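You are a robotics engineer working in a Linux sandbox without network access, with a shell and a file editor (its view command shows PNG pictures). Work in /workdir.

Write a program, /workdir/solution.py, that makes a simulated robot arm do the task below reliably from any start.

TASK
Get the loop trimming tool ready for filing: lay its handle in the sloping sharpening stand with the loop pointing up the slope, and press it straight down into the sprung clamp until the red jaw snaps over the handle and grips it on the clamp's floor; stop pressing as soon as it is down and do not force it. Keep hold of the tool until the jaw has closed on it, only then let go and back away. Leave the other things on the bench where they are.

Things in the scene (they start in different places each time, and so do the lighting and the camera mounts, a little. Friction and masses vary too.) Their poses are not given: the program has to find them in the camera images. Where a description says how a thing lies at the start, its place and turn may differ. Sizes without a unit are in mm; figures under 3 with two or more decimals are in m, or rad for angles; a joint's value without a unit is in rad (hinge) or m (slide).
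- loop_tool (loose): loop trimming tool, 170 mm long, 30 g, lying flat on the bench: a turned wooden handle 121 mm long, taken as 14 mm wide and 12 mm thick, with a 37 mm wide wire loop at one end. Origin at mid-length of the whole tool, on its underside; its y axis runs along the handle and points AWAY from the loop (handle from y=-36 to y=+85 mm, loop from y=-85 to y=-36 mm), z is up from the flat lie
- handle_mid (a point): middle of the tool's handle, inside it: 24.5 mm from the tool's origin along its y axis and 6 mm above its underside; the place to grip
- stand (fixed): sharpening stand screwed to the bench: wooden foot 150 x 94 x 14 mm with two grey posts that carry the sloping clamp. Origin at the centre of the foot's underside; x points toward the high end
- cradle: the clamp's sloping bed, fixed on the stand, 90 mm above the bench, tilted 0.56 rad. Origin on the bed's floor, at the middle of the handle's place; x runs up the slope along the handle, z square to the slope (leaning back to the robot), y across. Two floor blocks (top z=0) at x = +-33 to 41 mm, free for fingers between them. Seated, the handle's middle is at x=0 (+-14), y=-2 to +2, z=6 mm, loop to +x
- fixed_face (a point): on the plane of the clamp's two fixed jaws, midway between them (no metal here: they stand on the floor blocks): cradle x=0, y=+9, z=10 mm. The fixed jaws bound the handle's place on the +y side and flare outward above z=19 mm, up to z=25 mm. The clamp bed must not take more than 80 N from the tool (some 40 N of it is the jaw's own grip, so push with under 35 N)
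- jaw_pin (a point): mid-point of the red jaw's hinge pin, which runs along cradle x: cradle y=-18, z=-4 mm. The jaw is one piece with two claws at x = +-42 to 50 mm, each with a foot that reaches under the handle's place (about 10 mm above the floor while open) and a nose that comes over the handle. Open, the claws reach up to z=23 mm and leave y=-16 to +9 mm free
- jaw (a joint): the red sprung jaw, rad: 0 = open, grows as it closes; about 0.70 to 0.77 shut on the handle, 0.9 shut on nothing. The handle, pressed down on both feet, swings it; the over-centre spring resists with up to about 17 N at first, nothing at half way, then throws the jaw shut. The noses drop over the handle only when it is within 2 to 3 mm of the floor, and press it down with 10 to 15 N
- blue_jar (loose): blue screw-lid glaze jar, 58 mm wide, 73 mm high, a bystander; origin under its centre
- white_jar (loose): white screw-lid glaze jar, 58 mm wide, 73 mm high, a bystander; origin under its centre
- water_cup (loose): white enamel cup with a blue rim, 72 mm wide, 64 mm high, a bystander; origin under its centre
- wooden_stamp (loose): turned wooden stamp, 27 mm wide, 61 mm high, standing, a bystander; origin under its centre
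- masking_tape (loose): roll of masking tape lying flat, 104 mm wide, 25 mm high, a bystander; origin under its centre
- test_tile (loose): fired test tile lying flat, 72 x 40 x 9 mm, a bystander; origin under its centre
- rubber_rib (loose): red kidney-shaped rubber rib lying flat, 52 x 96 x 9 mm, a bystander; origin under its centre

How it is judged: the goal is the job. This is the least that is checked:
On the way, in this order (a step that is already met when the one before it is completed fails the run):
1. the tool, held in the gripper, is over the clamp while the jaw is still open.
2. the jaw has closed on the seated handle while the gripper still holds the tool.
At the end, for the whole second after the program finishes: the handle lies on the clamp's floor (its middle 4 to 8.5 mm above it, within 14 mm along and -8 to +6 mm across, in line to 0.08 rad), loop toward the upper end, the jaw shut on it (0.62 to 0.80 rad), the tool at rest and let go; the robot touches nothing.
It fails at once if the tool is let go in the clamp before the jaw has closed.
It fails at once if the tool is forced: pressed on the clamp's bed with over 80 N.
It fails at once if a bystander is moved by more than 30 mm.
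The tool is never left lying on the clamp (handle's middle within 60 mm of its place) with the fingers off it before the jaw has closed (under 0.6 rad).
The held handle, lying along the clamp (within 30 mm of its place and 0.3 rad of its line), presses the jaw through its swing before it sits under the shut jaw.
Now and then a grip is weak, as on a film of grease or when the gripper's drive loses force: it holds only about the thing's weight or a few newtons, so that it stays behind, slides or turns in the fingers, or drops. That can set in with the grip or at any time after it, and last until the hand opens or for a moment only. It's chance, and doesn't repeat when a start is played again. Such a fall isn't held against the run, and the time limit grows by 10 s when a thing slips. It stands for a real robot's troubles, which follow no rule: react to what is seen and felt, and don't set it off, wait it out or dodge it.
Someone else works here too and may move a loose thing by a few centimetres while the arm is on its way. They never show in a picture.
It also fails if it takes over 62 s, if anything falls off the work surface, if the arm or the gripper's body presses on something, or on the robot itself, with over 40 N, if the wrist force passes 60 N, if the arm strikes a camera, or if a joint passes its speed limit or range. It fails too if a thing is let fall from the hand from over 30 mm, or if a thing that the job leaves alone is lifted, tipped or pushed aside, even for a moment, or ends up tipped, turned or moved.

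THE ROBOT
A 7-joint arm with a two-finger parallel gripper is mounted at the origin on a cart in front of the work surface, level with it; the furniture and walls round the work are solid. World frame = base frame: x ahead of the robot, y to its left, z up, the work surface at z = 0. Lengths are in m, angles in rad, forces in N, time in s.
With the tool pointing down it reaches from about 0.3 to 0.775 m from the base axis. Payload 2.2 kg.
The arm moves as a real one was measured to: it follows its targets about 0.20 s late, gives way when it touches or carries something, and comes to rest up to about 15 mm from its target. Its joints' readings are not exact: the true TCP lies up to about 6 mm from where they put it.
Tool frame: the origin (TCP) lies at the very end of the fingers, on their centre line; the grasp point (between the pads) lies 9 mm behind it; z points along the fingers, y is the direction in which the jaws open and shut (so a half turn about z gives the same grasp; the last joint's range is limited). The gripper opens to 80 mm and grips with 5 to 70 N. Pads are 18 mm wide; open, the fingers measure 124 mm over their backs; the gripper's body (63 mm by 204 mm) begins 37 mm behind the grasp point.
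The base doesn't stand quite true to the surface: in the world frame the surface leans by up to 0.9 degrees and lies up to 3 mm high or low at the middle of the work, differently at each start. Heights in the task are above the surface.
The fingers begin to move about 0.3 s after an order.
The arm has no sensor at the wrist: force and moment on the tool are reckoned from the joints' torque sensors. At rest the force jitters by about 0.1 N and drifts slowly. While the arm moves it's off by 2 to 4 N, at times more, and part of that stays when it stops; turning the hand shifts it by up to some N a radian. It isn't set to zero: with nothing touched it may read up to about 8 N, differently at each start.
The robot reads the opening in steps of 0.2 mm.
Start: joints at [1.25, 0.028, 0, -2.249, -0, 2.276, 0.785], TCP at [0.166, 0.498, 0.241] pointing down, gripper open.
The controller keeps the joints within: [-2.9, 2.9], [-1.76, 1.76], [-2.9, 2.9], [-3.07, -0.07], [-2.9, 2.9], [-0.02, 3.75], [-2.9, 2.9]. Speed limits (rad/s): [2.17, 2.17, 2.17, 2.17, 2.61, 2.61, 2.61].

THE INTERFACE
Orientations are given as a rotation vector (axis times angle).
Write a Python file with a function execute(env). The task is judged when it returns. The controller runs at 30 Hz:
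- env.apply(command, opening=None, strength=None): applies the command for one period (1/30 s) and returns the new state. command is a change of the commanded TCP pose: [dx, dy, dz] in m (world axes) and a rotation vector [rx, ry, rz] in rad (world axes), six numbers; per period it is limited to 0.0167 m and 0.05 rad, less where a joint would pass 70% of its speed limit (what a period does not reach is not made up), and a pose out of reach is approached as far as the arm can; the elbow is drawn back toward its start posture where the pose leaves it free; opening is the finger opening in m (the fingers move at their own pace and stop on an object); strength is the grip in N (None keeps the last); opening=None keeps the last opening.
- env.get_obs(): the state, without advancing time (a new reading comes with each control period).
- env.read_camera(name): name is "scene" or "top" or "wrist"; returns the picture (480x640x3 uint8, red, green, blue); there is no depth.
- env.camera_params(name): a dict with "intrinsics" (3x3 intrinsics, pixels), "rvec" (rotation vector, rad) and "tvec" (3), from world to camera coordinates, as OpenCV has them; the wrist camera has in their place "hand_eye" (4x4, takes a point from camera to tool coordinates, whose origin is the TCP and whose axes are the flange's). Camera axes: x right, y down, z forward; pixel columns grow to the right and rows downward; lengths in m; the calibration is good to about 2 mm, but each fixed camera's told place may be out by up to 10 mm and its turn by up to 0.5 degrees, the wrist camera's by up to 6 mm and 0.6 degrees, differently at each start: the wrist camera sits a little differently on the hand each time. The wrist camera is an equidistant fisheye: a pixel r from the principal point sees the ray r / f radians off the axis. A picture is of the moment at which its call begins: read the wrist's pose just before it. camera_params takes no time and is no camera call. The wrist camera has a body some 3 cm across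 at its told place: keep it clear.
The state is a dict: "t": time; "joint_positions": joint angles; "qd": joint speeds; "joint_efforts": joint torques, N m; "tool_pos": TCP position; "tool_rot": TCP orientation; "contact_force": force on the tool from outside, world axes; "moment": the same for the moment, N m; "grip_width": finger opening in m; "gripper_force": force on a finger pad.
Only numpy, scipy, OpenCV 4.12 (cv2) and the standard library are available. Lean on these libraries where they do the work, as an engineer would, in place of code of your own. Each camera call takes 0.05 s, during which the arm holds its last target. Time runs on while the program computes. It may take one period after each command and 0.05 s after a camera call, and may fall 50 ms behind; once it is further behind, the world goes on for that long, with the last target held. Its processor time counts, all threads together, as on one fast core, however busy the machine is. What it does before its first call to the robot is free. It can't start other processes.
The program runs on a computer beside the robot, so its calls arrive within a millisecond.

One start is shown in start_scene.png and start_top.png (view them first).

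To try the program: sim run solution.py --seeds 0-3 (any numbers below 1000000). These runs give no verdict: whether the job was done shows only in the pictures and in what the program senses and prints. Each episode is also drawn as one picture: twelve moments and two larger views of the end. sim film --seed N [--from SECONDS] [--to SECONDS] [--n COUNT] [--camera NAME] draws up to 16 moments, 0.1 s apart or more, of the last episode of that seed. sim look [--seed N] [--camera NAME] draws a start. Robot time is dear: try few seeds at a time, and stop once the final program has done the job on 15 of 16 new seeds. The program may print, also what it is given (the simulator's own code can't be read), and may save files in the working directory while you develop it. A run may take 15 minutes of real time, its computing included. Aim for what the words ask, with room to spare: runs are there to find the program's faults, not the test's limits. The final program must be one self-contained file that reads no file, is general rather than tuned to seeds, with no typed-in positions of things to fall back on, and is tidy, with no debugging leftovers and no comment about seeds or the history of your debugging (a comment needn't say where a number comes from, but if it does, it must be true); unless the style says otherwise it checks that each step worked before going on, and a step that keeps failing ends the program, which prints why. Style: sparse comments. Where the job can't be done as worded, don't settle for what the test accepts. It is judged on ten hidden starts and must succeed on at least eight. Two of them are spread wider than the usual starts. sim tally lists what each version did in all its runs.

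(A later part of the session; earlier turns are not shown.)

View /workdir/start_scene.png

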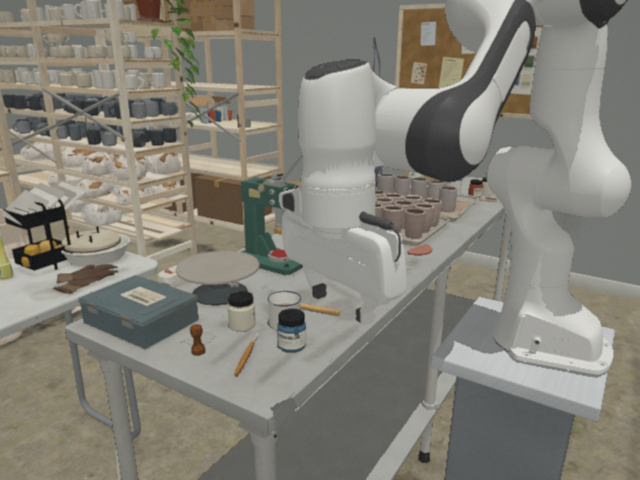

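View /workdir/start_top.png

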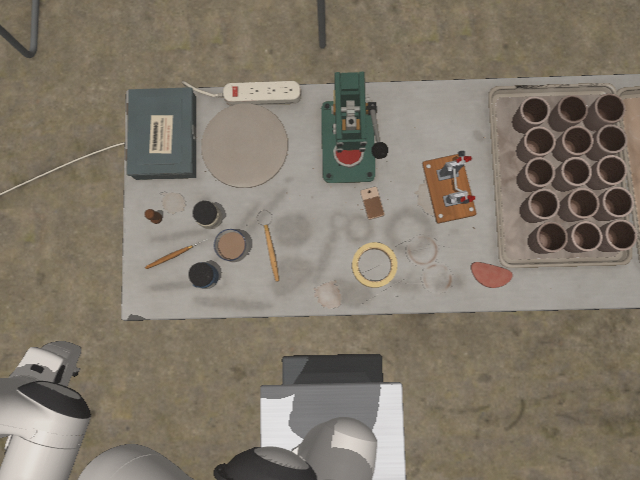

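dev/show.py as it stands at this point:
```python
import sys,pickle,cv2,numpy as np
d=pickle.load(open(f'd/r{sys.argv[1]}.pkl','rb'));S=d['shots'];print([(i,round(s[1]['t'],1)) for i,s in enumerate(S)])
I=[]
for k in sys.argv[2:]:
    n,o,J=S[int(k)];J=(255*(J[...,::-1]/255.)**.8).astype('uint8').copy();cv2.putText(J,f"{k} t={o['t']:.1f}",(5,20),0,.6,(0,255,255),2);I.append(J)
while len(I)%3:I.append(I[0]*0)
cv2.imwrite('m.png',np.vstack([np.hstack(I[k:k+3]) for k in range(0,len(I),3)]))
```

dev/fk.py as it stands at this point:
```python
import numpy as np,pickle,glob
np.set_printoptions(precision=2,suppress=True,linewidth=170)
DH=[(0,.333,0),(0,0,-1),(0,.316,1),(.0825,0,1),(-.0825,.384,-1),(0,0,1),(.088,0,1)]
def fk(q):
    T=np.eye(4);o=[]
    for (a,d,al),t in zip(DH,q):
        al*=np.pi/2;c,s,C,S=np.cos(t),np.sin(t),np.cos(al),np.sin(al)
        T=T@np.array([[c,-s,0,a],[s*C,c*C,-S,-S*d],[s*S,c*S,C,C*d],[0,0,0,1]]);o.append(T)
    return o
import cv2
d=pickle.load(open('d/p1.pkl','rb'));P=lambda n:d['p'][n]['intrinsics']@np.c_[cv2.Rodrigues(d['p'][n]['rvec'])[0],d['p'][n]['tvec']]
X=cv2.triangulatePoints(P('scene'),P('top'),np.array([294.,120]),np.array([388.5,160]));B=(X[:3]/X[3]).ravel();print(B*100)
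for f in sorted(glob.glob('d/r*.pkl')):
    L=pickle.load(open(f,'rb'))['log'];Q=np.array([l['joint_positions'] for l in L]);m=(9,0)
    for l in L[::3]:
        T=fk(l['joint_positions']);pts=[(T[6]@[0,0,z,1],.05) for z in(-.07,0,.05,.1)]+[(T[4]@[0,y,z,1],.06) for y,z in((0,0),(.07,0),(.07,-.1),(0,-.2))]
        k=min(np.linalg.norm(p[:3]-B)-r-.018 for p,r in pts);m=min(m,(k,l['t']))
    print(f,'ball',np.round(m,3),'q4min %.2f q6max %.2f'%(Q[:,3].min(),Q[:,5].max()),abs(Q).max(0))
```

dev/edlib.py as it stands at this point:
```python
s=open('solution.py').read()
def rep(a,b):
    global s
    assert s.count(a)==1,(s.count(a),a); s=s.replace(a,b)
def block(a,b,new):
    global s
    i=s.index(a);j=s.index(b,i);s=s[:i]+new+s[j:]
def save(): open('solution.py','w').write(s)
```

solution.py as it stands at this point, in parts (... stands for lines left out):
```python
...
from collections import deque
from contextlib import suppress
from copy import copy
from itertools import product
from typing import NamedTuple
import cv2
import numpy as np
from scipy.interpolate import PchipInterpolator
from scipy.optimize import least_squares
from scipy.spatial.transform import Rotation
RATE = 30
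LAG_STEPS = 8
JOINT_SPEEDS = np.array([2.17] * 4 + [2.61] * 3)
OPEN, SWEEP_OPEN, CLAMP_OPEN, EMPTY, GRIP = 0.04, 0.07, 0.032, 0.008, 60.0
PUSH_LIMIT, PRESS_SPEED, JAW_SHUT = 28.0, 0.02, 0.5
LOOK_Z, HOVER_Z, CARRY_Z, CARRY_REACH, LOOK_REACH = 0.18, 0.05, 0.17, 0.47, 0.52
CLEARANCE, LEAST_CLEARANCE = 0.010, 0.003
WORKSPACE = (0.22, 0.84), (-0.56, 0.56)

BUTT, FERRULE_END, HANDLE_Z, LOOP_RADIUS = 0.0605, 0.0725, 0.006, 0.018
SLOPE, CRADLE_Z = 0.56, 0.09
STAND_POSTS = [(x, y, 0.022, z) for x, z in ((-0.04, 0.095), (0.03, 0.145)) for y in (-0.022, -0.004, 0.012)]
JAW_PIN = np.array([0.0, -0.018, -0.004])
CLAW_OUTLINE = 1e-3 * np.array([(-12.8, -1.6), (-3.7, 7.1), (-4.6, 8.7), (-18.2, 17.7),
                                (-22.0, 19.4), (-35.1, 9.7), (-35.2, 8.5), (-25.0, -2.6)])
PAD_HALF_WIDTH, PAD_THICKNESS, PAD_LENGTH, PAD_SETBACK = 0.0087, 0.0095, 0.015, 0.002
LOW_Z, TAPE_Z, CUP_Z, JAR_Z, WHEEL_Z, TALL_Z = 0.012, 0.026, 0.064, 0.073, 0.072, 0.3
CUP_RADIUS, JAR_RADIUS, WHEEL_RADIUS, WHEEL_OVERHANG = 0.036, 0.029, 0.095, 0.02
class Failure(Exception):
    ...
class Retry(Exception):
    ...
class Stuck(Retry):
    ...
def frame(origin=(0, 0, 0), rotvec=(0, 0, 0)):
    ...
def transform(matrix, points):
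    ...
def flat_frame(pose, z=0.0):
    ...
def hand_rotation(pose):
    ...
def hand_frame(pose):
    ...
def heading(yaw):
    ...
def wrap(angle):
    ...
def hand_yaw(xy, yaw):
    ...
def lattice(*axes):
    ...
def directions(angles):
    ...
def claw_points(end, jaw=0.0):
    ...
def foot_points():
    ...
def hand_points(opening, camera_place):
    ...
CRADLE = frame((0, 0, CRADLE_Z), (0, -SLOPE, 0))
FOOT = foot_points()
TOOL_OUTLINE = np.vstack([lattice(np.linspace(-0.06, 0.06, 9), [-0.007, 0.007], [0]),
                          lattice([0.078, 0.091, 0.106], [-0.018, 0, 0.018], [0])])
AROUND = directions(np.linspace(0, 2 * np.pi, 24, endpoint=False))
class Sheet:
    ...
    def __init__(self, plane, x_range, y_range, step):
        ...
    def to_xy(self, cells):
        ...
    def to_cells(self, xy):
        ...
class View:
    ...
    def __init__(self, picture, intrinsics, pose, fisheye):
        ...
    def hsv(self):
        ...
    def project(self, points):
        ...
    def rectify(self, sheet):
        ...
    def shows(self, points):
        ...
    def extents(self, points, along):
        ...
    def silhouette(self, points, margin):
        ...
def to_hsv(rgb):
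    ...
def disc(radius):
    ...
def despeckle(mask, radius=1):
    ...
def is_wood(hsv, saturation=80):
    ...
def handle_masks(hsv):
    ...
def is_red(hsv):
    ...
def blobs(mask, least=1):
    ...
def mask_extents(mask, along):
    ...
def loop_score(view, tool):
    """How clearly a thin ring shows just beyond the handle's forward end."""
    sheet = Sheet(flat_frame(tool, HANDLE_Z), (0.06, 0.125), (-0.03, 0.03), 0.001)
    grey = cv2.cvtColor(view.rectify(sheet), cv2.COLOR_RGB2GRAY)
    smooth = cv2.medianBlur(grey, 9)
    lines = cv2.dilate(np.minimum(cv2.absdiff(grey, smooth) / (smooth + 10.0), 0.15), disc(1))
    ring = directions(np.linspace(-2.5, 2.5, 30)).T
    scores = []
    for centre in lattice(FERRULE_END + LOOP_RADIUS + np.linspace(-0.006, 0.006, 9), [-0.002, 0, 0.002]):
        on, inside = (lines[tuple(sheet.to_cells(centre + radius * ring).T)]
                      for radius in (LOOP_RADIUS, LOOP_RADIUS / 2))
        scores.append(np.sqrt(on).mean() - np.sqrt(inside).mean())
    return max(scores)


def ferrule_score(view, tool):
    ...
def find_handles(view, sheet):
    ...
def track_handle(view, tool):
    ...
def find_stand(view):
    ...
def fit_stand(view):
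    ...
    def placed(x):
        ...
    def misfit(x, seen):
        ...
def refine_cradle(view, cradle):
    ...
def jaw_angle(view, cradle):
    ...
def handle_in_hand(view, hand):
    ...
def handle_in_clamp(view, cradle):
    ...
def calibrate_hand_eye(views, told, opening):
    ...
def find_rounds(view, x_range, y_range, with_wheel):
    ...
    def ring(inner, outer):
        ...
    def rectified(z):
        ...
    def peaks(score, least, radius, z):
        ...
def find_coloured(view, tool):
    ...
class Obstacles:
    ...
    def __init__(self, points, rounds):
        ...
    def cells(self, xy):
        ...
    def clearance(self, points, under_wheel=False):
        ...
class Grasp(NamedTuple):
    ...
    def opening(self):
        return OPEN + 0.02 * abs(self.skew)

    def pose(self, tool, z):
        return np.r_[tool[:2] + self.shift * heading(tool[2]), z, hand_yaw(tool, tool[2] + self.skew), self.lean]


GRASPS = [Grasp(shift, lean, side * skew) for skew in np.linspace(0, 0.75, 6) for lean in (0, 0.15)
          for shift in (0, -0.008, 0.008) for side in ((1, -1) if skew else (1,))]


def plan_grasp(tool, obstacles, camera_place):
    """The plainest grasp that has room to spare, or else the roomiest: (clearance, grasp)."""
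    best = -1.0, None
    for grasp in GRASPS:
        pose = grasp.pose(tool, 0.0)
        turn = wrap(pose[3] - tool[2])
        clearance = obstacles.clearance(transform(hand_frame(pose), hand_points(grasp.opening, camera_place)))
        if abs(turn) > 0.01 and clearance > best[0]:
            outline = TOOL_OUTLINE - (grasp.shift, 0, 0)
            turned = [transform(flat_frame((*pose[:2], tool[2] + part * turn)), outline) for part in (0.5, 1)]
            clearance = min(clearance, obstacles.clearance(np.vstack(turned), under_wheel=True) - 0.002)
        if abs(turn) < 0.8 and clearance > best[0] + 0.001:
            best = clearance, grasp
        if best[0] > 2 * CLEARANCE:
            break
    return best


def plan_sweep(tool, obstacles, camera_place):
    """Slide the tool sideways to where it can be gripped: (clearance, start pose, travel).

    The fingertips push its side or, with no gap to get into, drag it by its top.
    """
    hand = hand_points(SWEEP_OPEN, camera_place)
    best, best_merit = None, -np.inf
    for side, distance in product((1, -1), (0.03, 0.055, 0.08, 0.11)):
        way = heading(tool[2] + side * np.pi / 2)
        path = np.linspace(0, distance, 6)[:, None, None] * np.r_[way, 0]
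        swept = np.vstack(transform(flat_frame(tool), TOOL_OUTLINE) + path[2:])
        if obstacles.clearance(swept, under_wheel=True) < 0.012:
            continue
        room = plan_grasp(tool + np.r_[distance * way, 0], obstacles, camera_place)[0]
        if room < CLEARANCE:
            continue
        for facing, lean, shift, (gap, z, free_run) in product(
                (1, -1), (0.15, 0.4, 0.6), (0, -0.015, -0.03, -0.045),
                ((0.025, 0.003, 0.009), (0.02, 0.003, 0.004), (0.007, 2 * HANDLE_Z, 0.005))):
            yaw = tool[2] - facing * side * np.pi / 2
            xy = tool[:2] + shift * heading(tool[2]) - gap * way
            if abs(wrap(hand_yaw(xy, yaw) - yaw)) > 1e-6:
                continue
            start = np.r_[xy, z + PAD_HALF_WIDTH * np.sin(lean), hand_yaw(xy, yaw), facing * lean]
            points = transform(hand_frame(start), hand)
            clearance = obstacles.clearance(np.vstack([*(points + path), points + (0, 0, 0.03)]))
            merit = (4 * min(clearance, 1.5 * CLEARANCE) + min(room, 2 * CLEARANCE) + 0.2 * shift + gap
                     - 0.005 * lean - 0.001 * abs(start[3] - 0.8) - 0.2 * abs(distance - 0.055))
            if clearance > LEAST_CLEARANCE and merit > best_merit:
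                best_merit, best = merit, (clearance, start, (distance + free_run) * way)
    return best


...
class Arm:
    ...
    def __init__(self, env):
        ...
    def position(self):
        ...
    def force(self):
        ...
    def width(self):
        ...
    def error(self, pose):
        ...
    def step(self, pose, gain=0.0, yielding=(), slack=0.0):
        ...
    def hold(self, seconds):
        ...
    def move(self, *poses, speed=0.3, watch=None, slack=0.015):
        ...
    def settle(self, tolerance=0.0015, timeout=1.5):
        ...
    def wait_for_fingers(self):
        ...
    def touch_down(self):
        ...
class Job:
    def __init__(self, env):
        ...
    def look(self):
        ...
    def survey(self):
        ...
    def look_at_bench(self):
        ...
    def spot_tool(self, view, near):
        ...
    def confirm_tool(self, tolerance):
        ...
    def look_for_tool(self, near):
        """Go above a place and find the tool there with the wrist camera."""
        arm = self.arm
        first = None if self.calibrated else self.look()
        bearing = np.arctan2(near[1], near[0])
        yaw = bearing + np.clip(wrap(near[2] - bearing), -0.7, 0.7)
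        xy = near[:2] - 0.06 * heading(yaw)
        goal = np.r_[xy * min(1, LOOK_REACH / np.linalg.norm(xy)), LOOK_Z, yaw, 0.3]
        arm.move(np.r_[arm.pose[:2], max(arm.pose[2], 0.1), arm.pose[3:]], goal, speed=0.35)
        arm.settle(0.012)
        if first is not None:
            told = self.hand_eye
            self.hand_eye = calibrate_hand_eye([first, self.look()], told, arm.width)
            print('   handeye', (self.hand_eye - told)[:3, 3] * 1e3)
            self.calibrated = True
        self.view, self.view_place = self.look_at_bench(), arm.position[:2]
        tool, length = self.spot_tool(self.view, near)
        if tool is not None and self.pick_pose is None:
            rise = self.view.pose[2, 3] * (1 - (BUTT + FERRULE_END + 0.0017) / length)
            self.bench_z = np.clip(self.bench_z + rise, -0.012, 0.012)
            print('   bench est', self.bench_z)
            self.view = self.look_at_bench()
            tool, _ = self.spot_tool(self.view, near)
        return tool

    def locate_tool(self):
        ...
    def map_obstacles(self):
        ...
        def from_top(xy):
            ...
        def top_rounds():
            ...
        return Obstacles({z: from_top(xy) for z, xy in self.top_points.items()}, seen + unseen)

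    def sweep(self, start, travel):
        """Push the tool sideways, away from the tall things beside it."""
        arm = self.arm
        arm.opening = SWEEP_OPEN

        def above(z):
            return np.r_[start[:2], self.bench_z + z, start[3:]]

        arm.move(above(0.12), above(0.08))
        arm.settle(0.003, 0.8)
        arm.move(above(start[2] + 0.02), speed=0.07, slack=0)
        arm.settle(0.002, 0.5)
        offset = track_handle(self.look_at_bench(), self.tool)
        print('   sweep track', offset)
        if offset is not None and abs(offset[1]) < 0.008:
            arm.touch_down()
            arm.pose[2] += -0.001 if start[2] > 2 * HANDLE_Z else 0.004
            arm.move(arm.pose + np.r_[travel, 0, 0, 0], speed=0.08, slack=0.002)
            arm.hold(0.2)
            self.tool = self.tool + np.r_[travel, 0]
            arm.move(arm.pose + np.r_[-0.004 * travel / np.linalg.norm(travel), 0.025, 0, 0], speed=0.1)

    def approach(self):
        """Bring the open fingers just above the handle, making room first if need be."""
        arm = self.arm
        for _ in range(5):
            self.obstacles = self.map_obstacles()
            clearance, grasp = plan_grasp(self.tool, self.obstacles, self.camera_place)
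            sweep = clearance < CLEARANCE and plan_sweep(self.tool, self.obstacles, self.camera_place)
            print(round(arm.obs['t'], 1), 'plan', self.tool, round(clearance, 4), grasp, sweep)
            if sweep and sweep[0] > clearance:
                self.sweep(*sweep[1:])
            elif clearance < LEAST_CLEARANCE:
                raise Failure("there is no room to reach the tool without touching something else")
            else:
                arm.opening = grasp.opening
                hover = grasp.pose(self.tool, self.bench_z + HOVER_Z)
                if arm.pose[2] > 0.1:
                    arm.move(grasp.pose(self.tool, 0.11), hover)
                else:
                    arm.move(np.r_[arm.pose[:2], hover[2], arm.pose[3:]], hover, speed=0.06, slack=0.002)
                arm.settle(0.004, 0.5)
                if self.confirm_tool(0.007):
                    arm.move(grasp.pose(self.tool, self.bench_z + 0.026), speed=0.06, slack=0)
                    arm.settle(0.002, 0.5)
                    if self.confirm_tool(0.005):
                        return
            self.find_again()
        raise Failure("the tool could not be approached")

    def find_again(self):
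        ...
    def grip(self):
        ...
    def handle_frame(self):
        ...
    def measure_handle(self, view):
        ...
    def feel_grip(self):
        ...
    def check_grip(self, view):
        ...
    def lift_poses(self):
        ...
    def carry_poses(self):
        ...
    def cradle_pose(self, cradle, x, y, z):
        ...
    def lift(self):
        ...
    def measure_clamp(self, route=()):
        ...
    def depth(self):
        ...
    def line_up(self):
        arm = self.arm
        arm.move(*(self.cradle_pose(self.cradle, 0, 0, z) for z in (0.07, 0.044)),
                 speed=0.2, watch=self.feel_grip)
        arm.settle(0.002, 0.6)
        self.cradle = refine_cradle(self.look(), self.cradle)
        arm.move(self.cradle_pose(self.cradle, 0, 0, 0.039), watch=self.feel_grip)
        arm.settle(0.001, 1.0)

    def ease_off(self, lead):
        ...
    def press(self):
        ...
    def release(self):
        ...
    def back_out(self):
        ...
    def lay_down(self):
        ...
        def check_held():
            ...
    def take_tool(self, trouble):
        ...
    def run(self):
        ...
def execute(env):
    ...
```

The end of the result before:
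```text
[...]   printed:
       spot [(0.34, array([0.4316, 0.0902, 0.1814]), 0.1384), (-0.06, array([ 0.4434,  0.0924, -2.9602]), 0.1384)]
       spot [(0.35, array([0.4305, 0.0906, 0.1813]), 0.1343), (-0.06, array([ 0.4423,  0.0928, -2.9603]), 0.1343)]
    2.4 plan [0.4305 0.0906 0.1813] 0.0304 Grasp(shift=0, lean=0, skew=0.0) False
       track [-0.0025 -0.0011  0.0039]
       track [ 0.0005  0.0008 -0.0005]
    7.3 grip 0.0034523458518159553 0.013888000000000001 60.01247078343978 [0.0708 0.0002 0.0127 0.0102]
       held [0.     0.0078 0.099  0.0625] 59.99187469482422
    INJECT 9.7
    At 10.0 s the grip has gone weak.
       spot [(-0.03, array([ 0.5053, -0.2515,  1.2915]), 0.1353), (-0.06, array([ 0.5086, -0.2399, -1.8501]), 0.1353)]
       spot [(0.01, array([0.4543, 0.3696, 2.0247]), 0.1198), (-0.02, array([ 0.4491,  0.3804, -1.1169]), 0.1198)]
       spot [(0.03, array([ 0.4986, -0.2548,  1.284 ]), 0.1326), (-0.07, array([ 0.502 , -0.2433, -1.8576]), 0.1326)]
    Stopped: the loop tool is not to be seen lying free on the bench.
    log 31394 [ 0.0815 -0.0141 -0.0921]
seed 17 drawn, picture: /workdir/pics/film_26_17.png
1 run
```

```bash
cd /workdir; python3 dev/show.py 56303 -1 -1 -1; cp m.png a.png; python3 dev/show.py 31394 -4 -3 -1; cp m.png b.png
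cat >> dev/fk.py <<'E'
for n in ('51180','56303','45862'):
    L=pickle.load(open(f'd/r{n}.pkl','rb'))['log'];best=(9,)
    for l in L[::2]:
        T=fk(l['joint_positions']);pts=[(T[6]@[0,0,z,1],.05) for z in(-.07,0,.05,.1)]+[(T[4]@[0,y,z,1],.06) for y,z in((0,0),(.07,0),(.07,-.1),(0,-.2))]
        k=[np.linalg.norm(p[:3]-B)-r-.018 for p,r in pts]
        if min(k)<best[0]:best=(min(k),l['t'],np.array(k)*100,l['joint_positions'],l['tool_pos'],(np.linalg.inv(T[4])@np.r_[B,1]),(np.linalg.inv(T[6])@np.r_[B,1]))
    print(n,*best)
E
python3 dev/fk.py | tail -3; sim film --seed 4 --from 12.7 --to 12.8 --n 1 --camera top;  sim film --seed 4 --from 12.7 --to 12.8 --n 1 --camera scene; python3 -c "
import cv2,numpy as np,glob,os
f=sorted(glob.glob('pics/part_*'),key=os.path.getmtime)[-2:];I=[cv2.imread(x) for x in f];print([i.shape for i in I])
r=np.hstack([cv2.resize(i,(640,480)) for i in I]+[np.zeros((480,640,3),'uint8')])
cv2.imwrite('m.png',np.vstack([cv2.imread(f) for f in ('a.png','b.png')]+[r]))"
```

View /workdir/m.png

```text
[(0, 0.0), (1, 0.1), (2, 2.4), (3, 2.5), (4, 2.5), (5, 4.1), (6, 5.4), (7, 7.4), (8, 8.5), (9, 12.1), (10, 13.4), (11, 20.1)]
[(0, 0.0), (1, 0.1), (2, 2.4), (3, 2.5), (4, 2.5), (5, 4.2), (6, 5.3), (7, 7.3), (8, 8.3), (9, 12.3), (10, 15.0), (11, 16.7), (12, 20.0)]
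51180 0.00237497250010563 12.675 [ 9.61  7.28  7.61  9.53  6.44  0.24  6.19 17.99] [-0.28  0.41  0.07 -2.18  1.02  3.15 -0.29] [ 0.6  -0.21  0.14] [-0.05  0.13  0.02  1.  ] [-0.   -0.14  0.02  1.  ]
56303 0.014194558483956055 14.875 [15.18 13.46 13.66 15.03  7.45  1.42  6.88 18.54] [-0.51  0.44  0.2  -2.13  1.28  3.11 -0.69] [ 0.57 -0.26  0.13] [0.06 0.14 0.02 1.  ] [-0.02 -0.2   0.02  1.  ]
45862 0.008241214180792118 12.625 [ 0.82  5.69 10.11 14.78  9.68 12.94 17.01 21.8 ] [-0.15  0.33  0.22 -2.17  0.6   2.2  -1.51] [0.51 0.12 0.13] [-0.16 -0.05  0.04  1.  ] [-0.05  0.04 -0.1   1.  ]
picture: /workdir/pics/part_5_4.png
picture: /workdir/pics/part_6_4.png
[(450, 1200, 3), (450, 1200, 3)]
```

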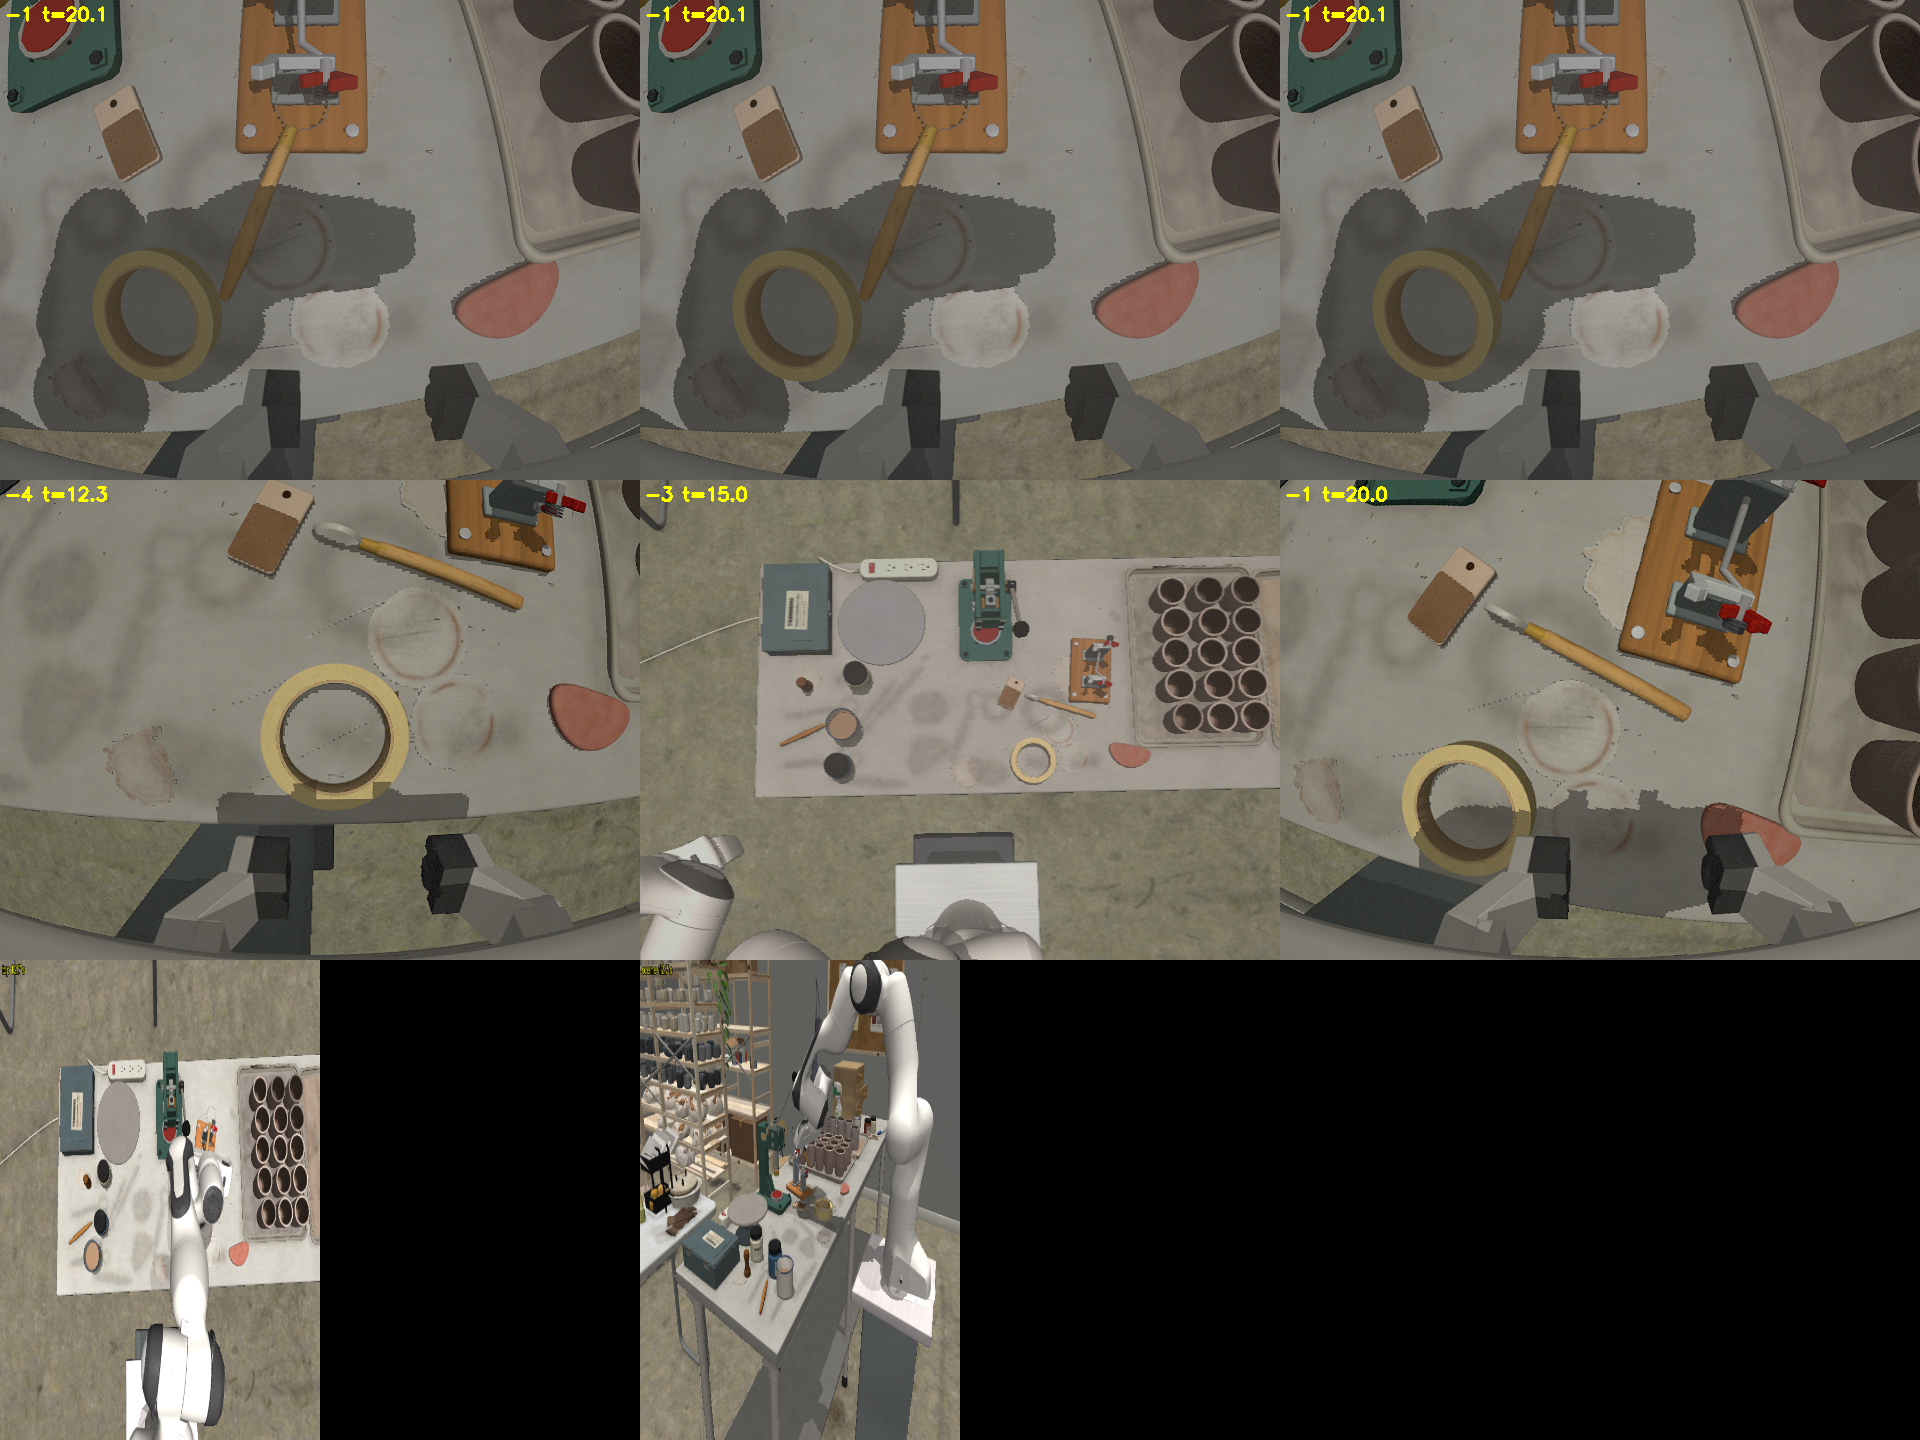

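```bash
cd /workdir; python3 -c "
import cv2,numpy as np
a=cv2.imread('pics/part_5_4.png')[100:280,250:450];b=cv2.imread('pics/part_6_4.png')[40:220,220:420]
cv2.imwrite('m.png',cv2.resize(np.hstack([a,b]),None,fx=4,fy=4,interpolation=cv2.INTER_CUBIC))"
```

View /workdir/m.png

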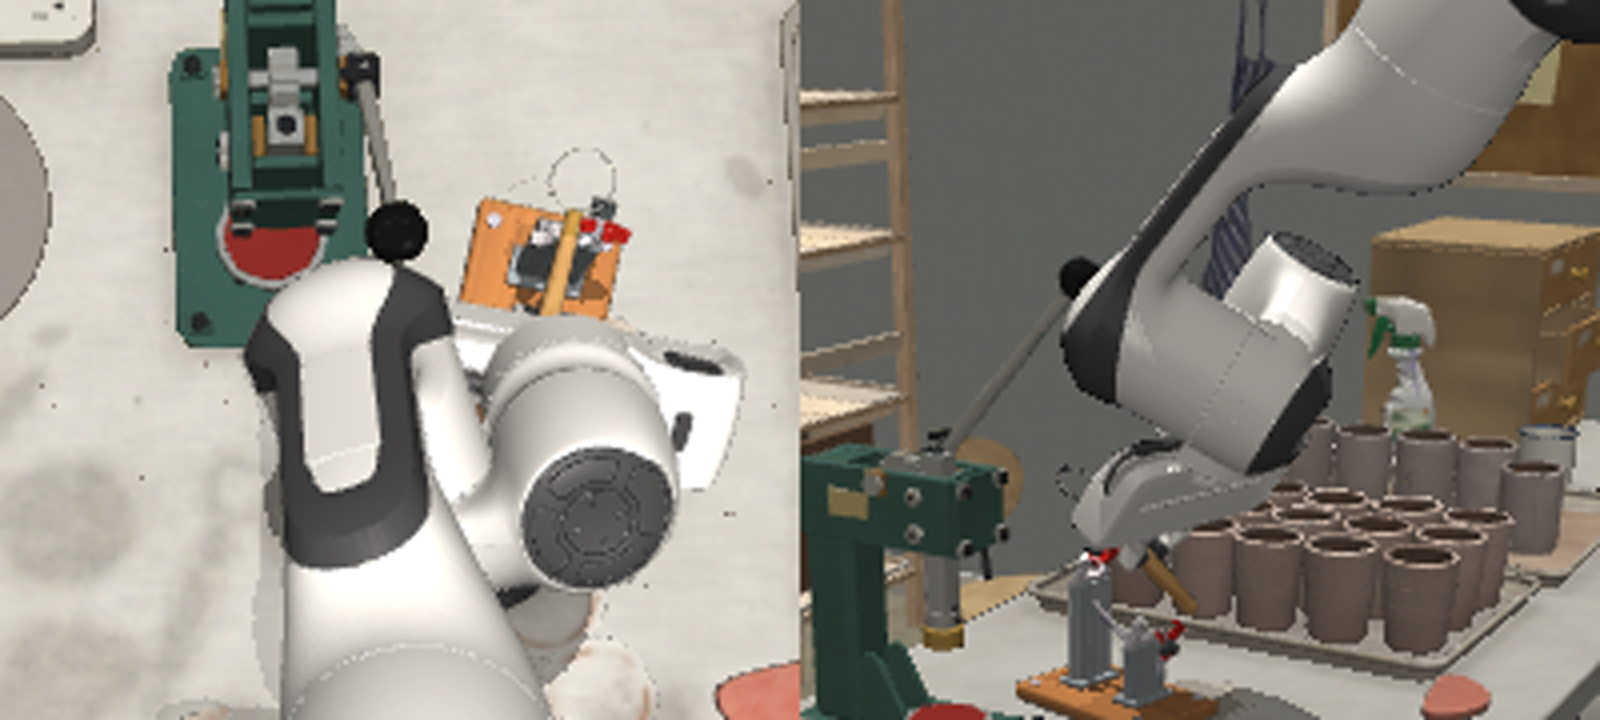

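```bash
cd /workdir; cat > dev/ed12.py <<'E'
from edlib import *
block("GRASPS = [","        pose = grasp.pose(tool, 0.0)",'''def grasp_options(stand):
    """Plainest first. Leaning keeps the wrist back at a far stand, but cramps it at a near one."""
    leans = (0.25, 0.15, 0) if stand[0] > FAR_STAND else (0, 0.15, 0.3)
    return [Grasp(shift, lean, side * skew) for lean in leans for skew in np.linspace(0, 0.75, 6)
            for shift in (0, -0.008, 0.008) for side in ((1, -1) if skew else (1,))]


def plan_grasp(tool, obstacles, camera_place, options):
    """The first grasp that has room to spare, or else the roomiest: (clearance, grasp)."""
    best = -1.0, None
    for grasp in options:
        if best[0] > (2 if grasp.lean == options[0].lean else 1.2) * CLEARANCE:
            break
''')
rep("""        if best[0] > 2 * CLEARANCE:
            break
""","")
rep("def plan_sweep(tool, obstacles, camera_place):","def plan_sweep(tool, obstacles, camera_place, options):")
rep("0], obstacles, camera_place)[0]","0], obstacles, camera_place, options)[0]")
rep("""            clearance, grasp = plan_grasp(self.tool, self.obstacles, self.camera_place)
            sweep = clearance < CLEARANCE and plan_sweep(self.tool, self.obstacles, self.camera_place)
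""","""            situation = self.tool, self.obstacles, self.camera_place, grasp_options(self.stand)
            clearance, grasp = plan_grasp(*situation)
            sweep = clearance < CLEARANCE and plan_sweep(*situation)
""")
rep("WORKSPACE =","FAR_STAND = 0.57\nWORKSPACE =")
rep("    scores = []\n","    scores = [0.0]\n")
rep("""        def above(z):
            return np.r_[start[:2], self.bench_z + z, start[3:]]

        arm.move(above(0.12), above(0.08))""","""        def above(z, lean):
            return np.r_[start[:2], self.bench_z + z, start[3], lean * start[4]]

        arm.move(above(0.12, 0.2), above(0.08, 0.5))""")
rep("above(start[2] + 0.02)","above(start[2] + 0.02, 1)")
rep("0.025, 0, 0], speed=0.1)","0.03, 0, 0], speed=0.1)")
rep("arm.move(np.r_[arm.pose[:2], max(arm.pose[2], 0.1), arm.pose[3:]], goal, speed=0.35)",
"""raised = np.r_[arm.pose[:2], 0.1, arm.pose[3], np.clip(arm.pose[4], -0.2, 0.2)]
        arm.move(raised if arm.pose[2] < 0.1 else arm.pose, goal, speed=0.35)""")
rep("for z in (0.07, 0.044))","for z in (0.06, 0.044))")
save()
E
PYTHONPATH=dev python3 dev/ed12.py; sed -i 's/ob,CP)/ob,CP,grasp_options(st))/g' dev/t3.py; echo 'S=np.array(S);k=np.argsort(-(S[:,0]+.7*S[:,1]-.1*S[:,2]))[:6];print(k,S[k]);k=np.argsort(np.hypot(S[:,0],S[:,1]))[:4];print(k,S[k])' >> dev/t3.py; python3 dev/t3.py
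```

```text
27 HARD [ 0.547  0.205 -0.133] [ 0.122  0.013  0.002 -0.061] [2, 1, 1] 0.0 Grasp(shift=0, lean=0.25, skew=0.0) None 0.02
32 HARD [0.465 0.206 0.181] [ 0.299  0.009  0.    -0.073] [2, 1, 1] 0.004 Grasp(shift=0.008, lean=0, skew=-0.3) None 0.0
52 HARD [ 0.465  0.182 -0.39 ] [ 0.118  0.02   0.    -0.048] [2, 1, 1] 0.008 Grasp(shift=0.008, lean=0, skew=0.15) None 0.02
sweeps 13 [ 0.406 -0.019 -0.537] [0.553 0.226 0.624] [ 0.451 -0.318 -0.298] [ 0.638 -0.151  0.294]
[  4  77  47  73 103  96] [[ 0.618 -0.19  -0.223]
 [ 0.625 -0.204 -0.1  ]
 [ 0.609 -0.207 -0.258]
 [ 0.599 -0.187 -0.207]
 [ 0.601 -0.206 -0.183]
 [ 0.575 -0.164 -0.142]]
[44 34 11 93] [[ 0.465 -0.183  0.183]
 [ 0.47  -0.179  0.122]
 [ 0.451 -0.24   0.   ]
 [ 0.471 -0.199  0.275]]
```

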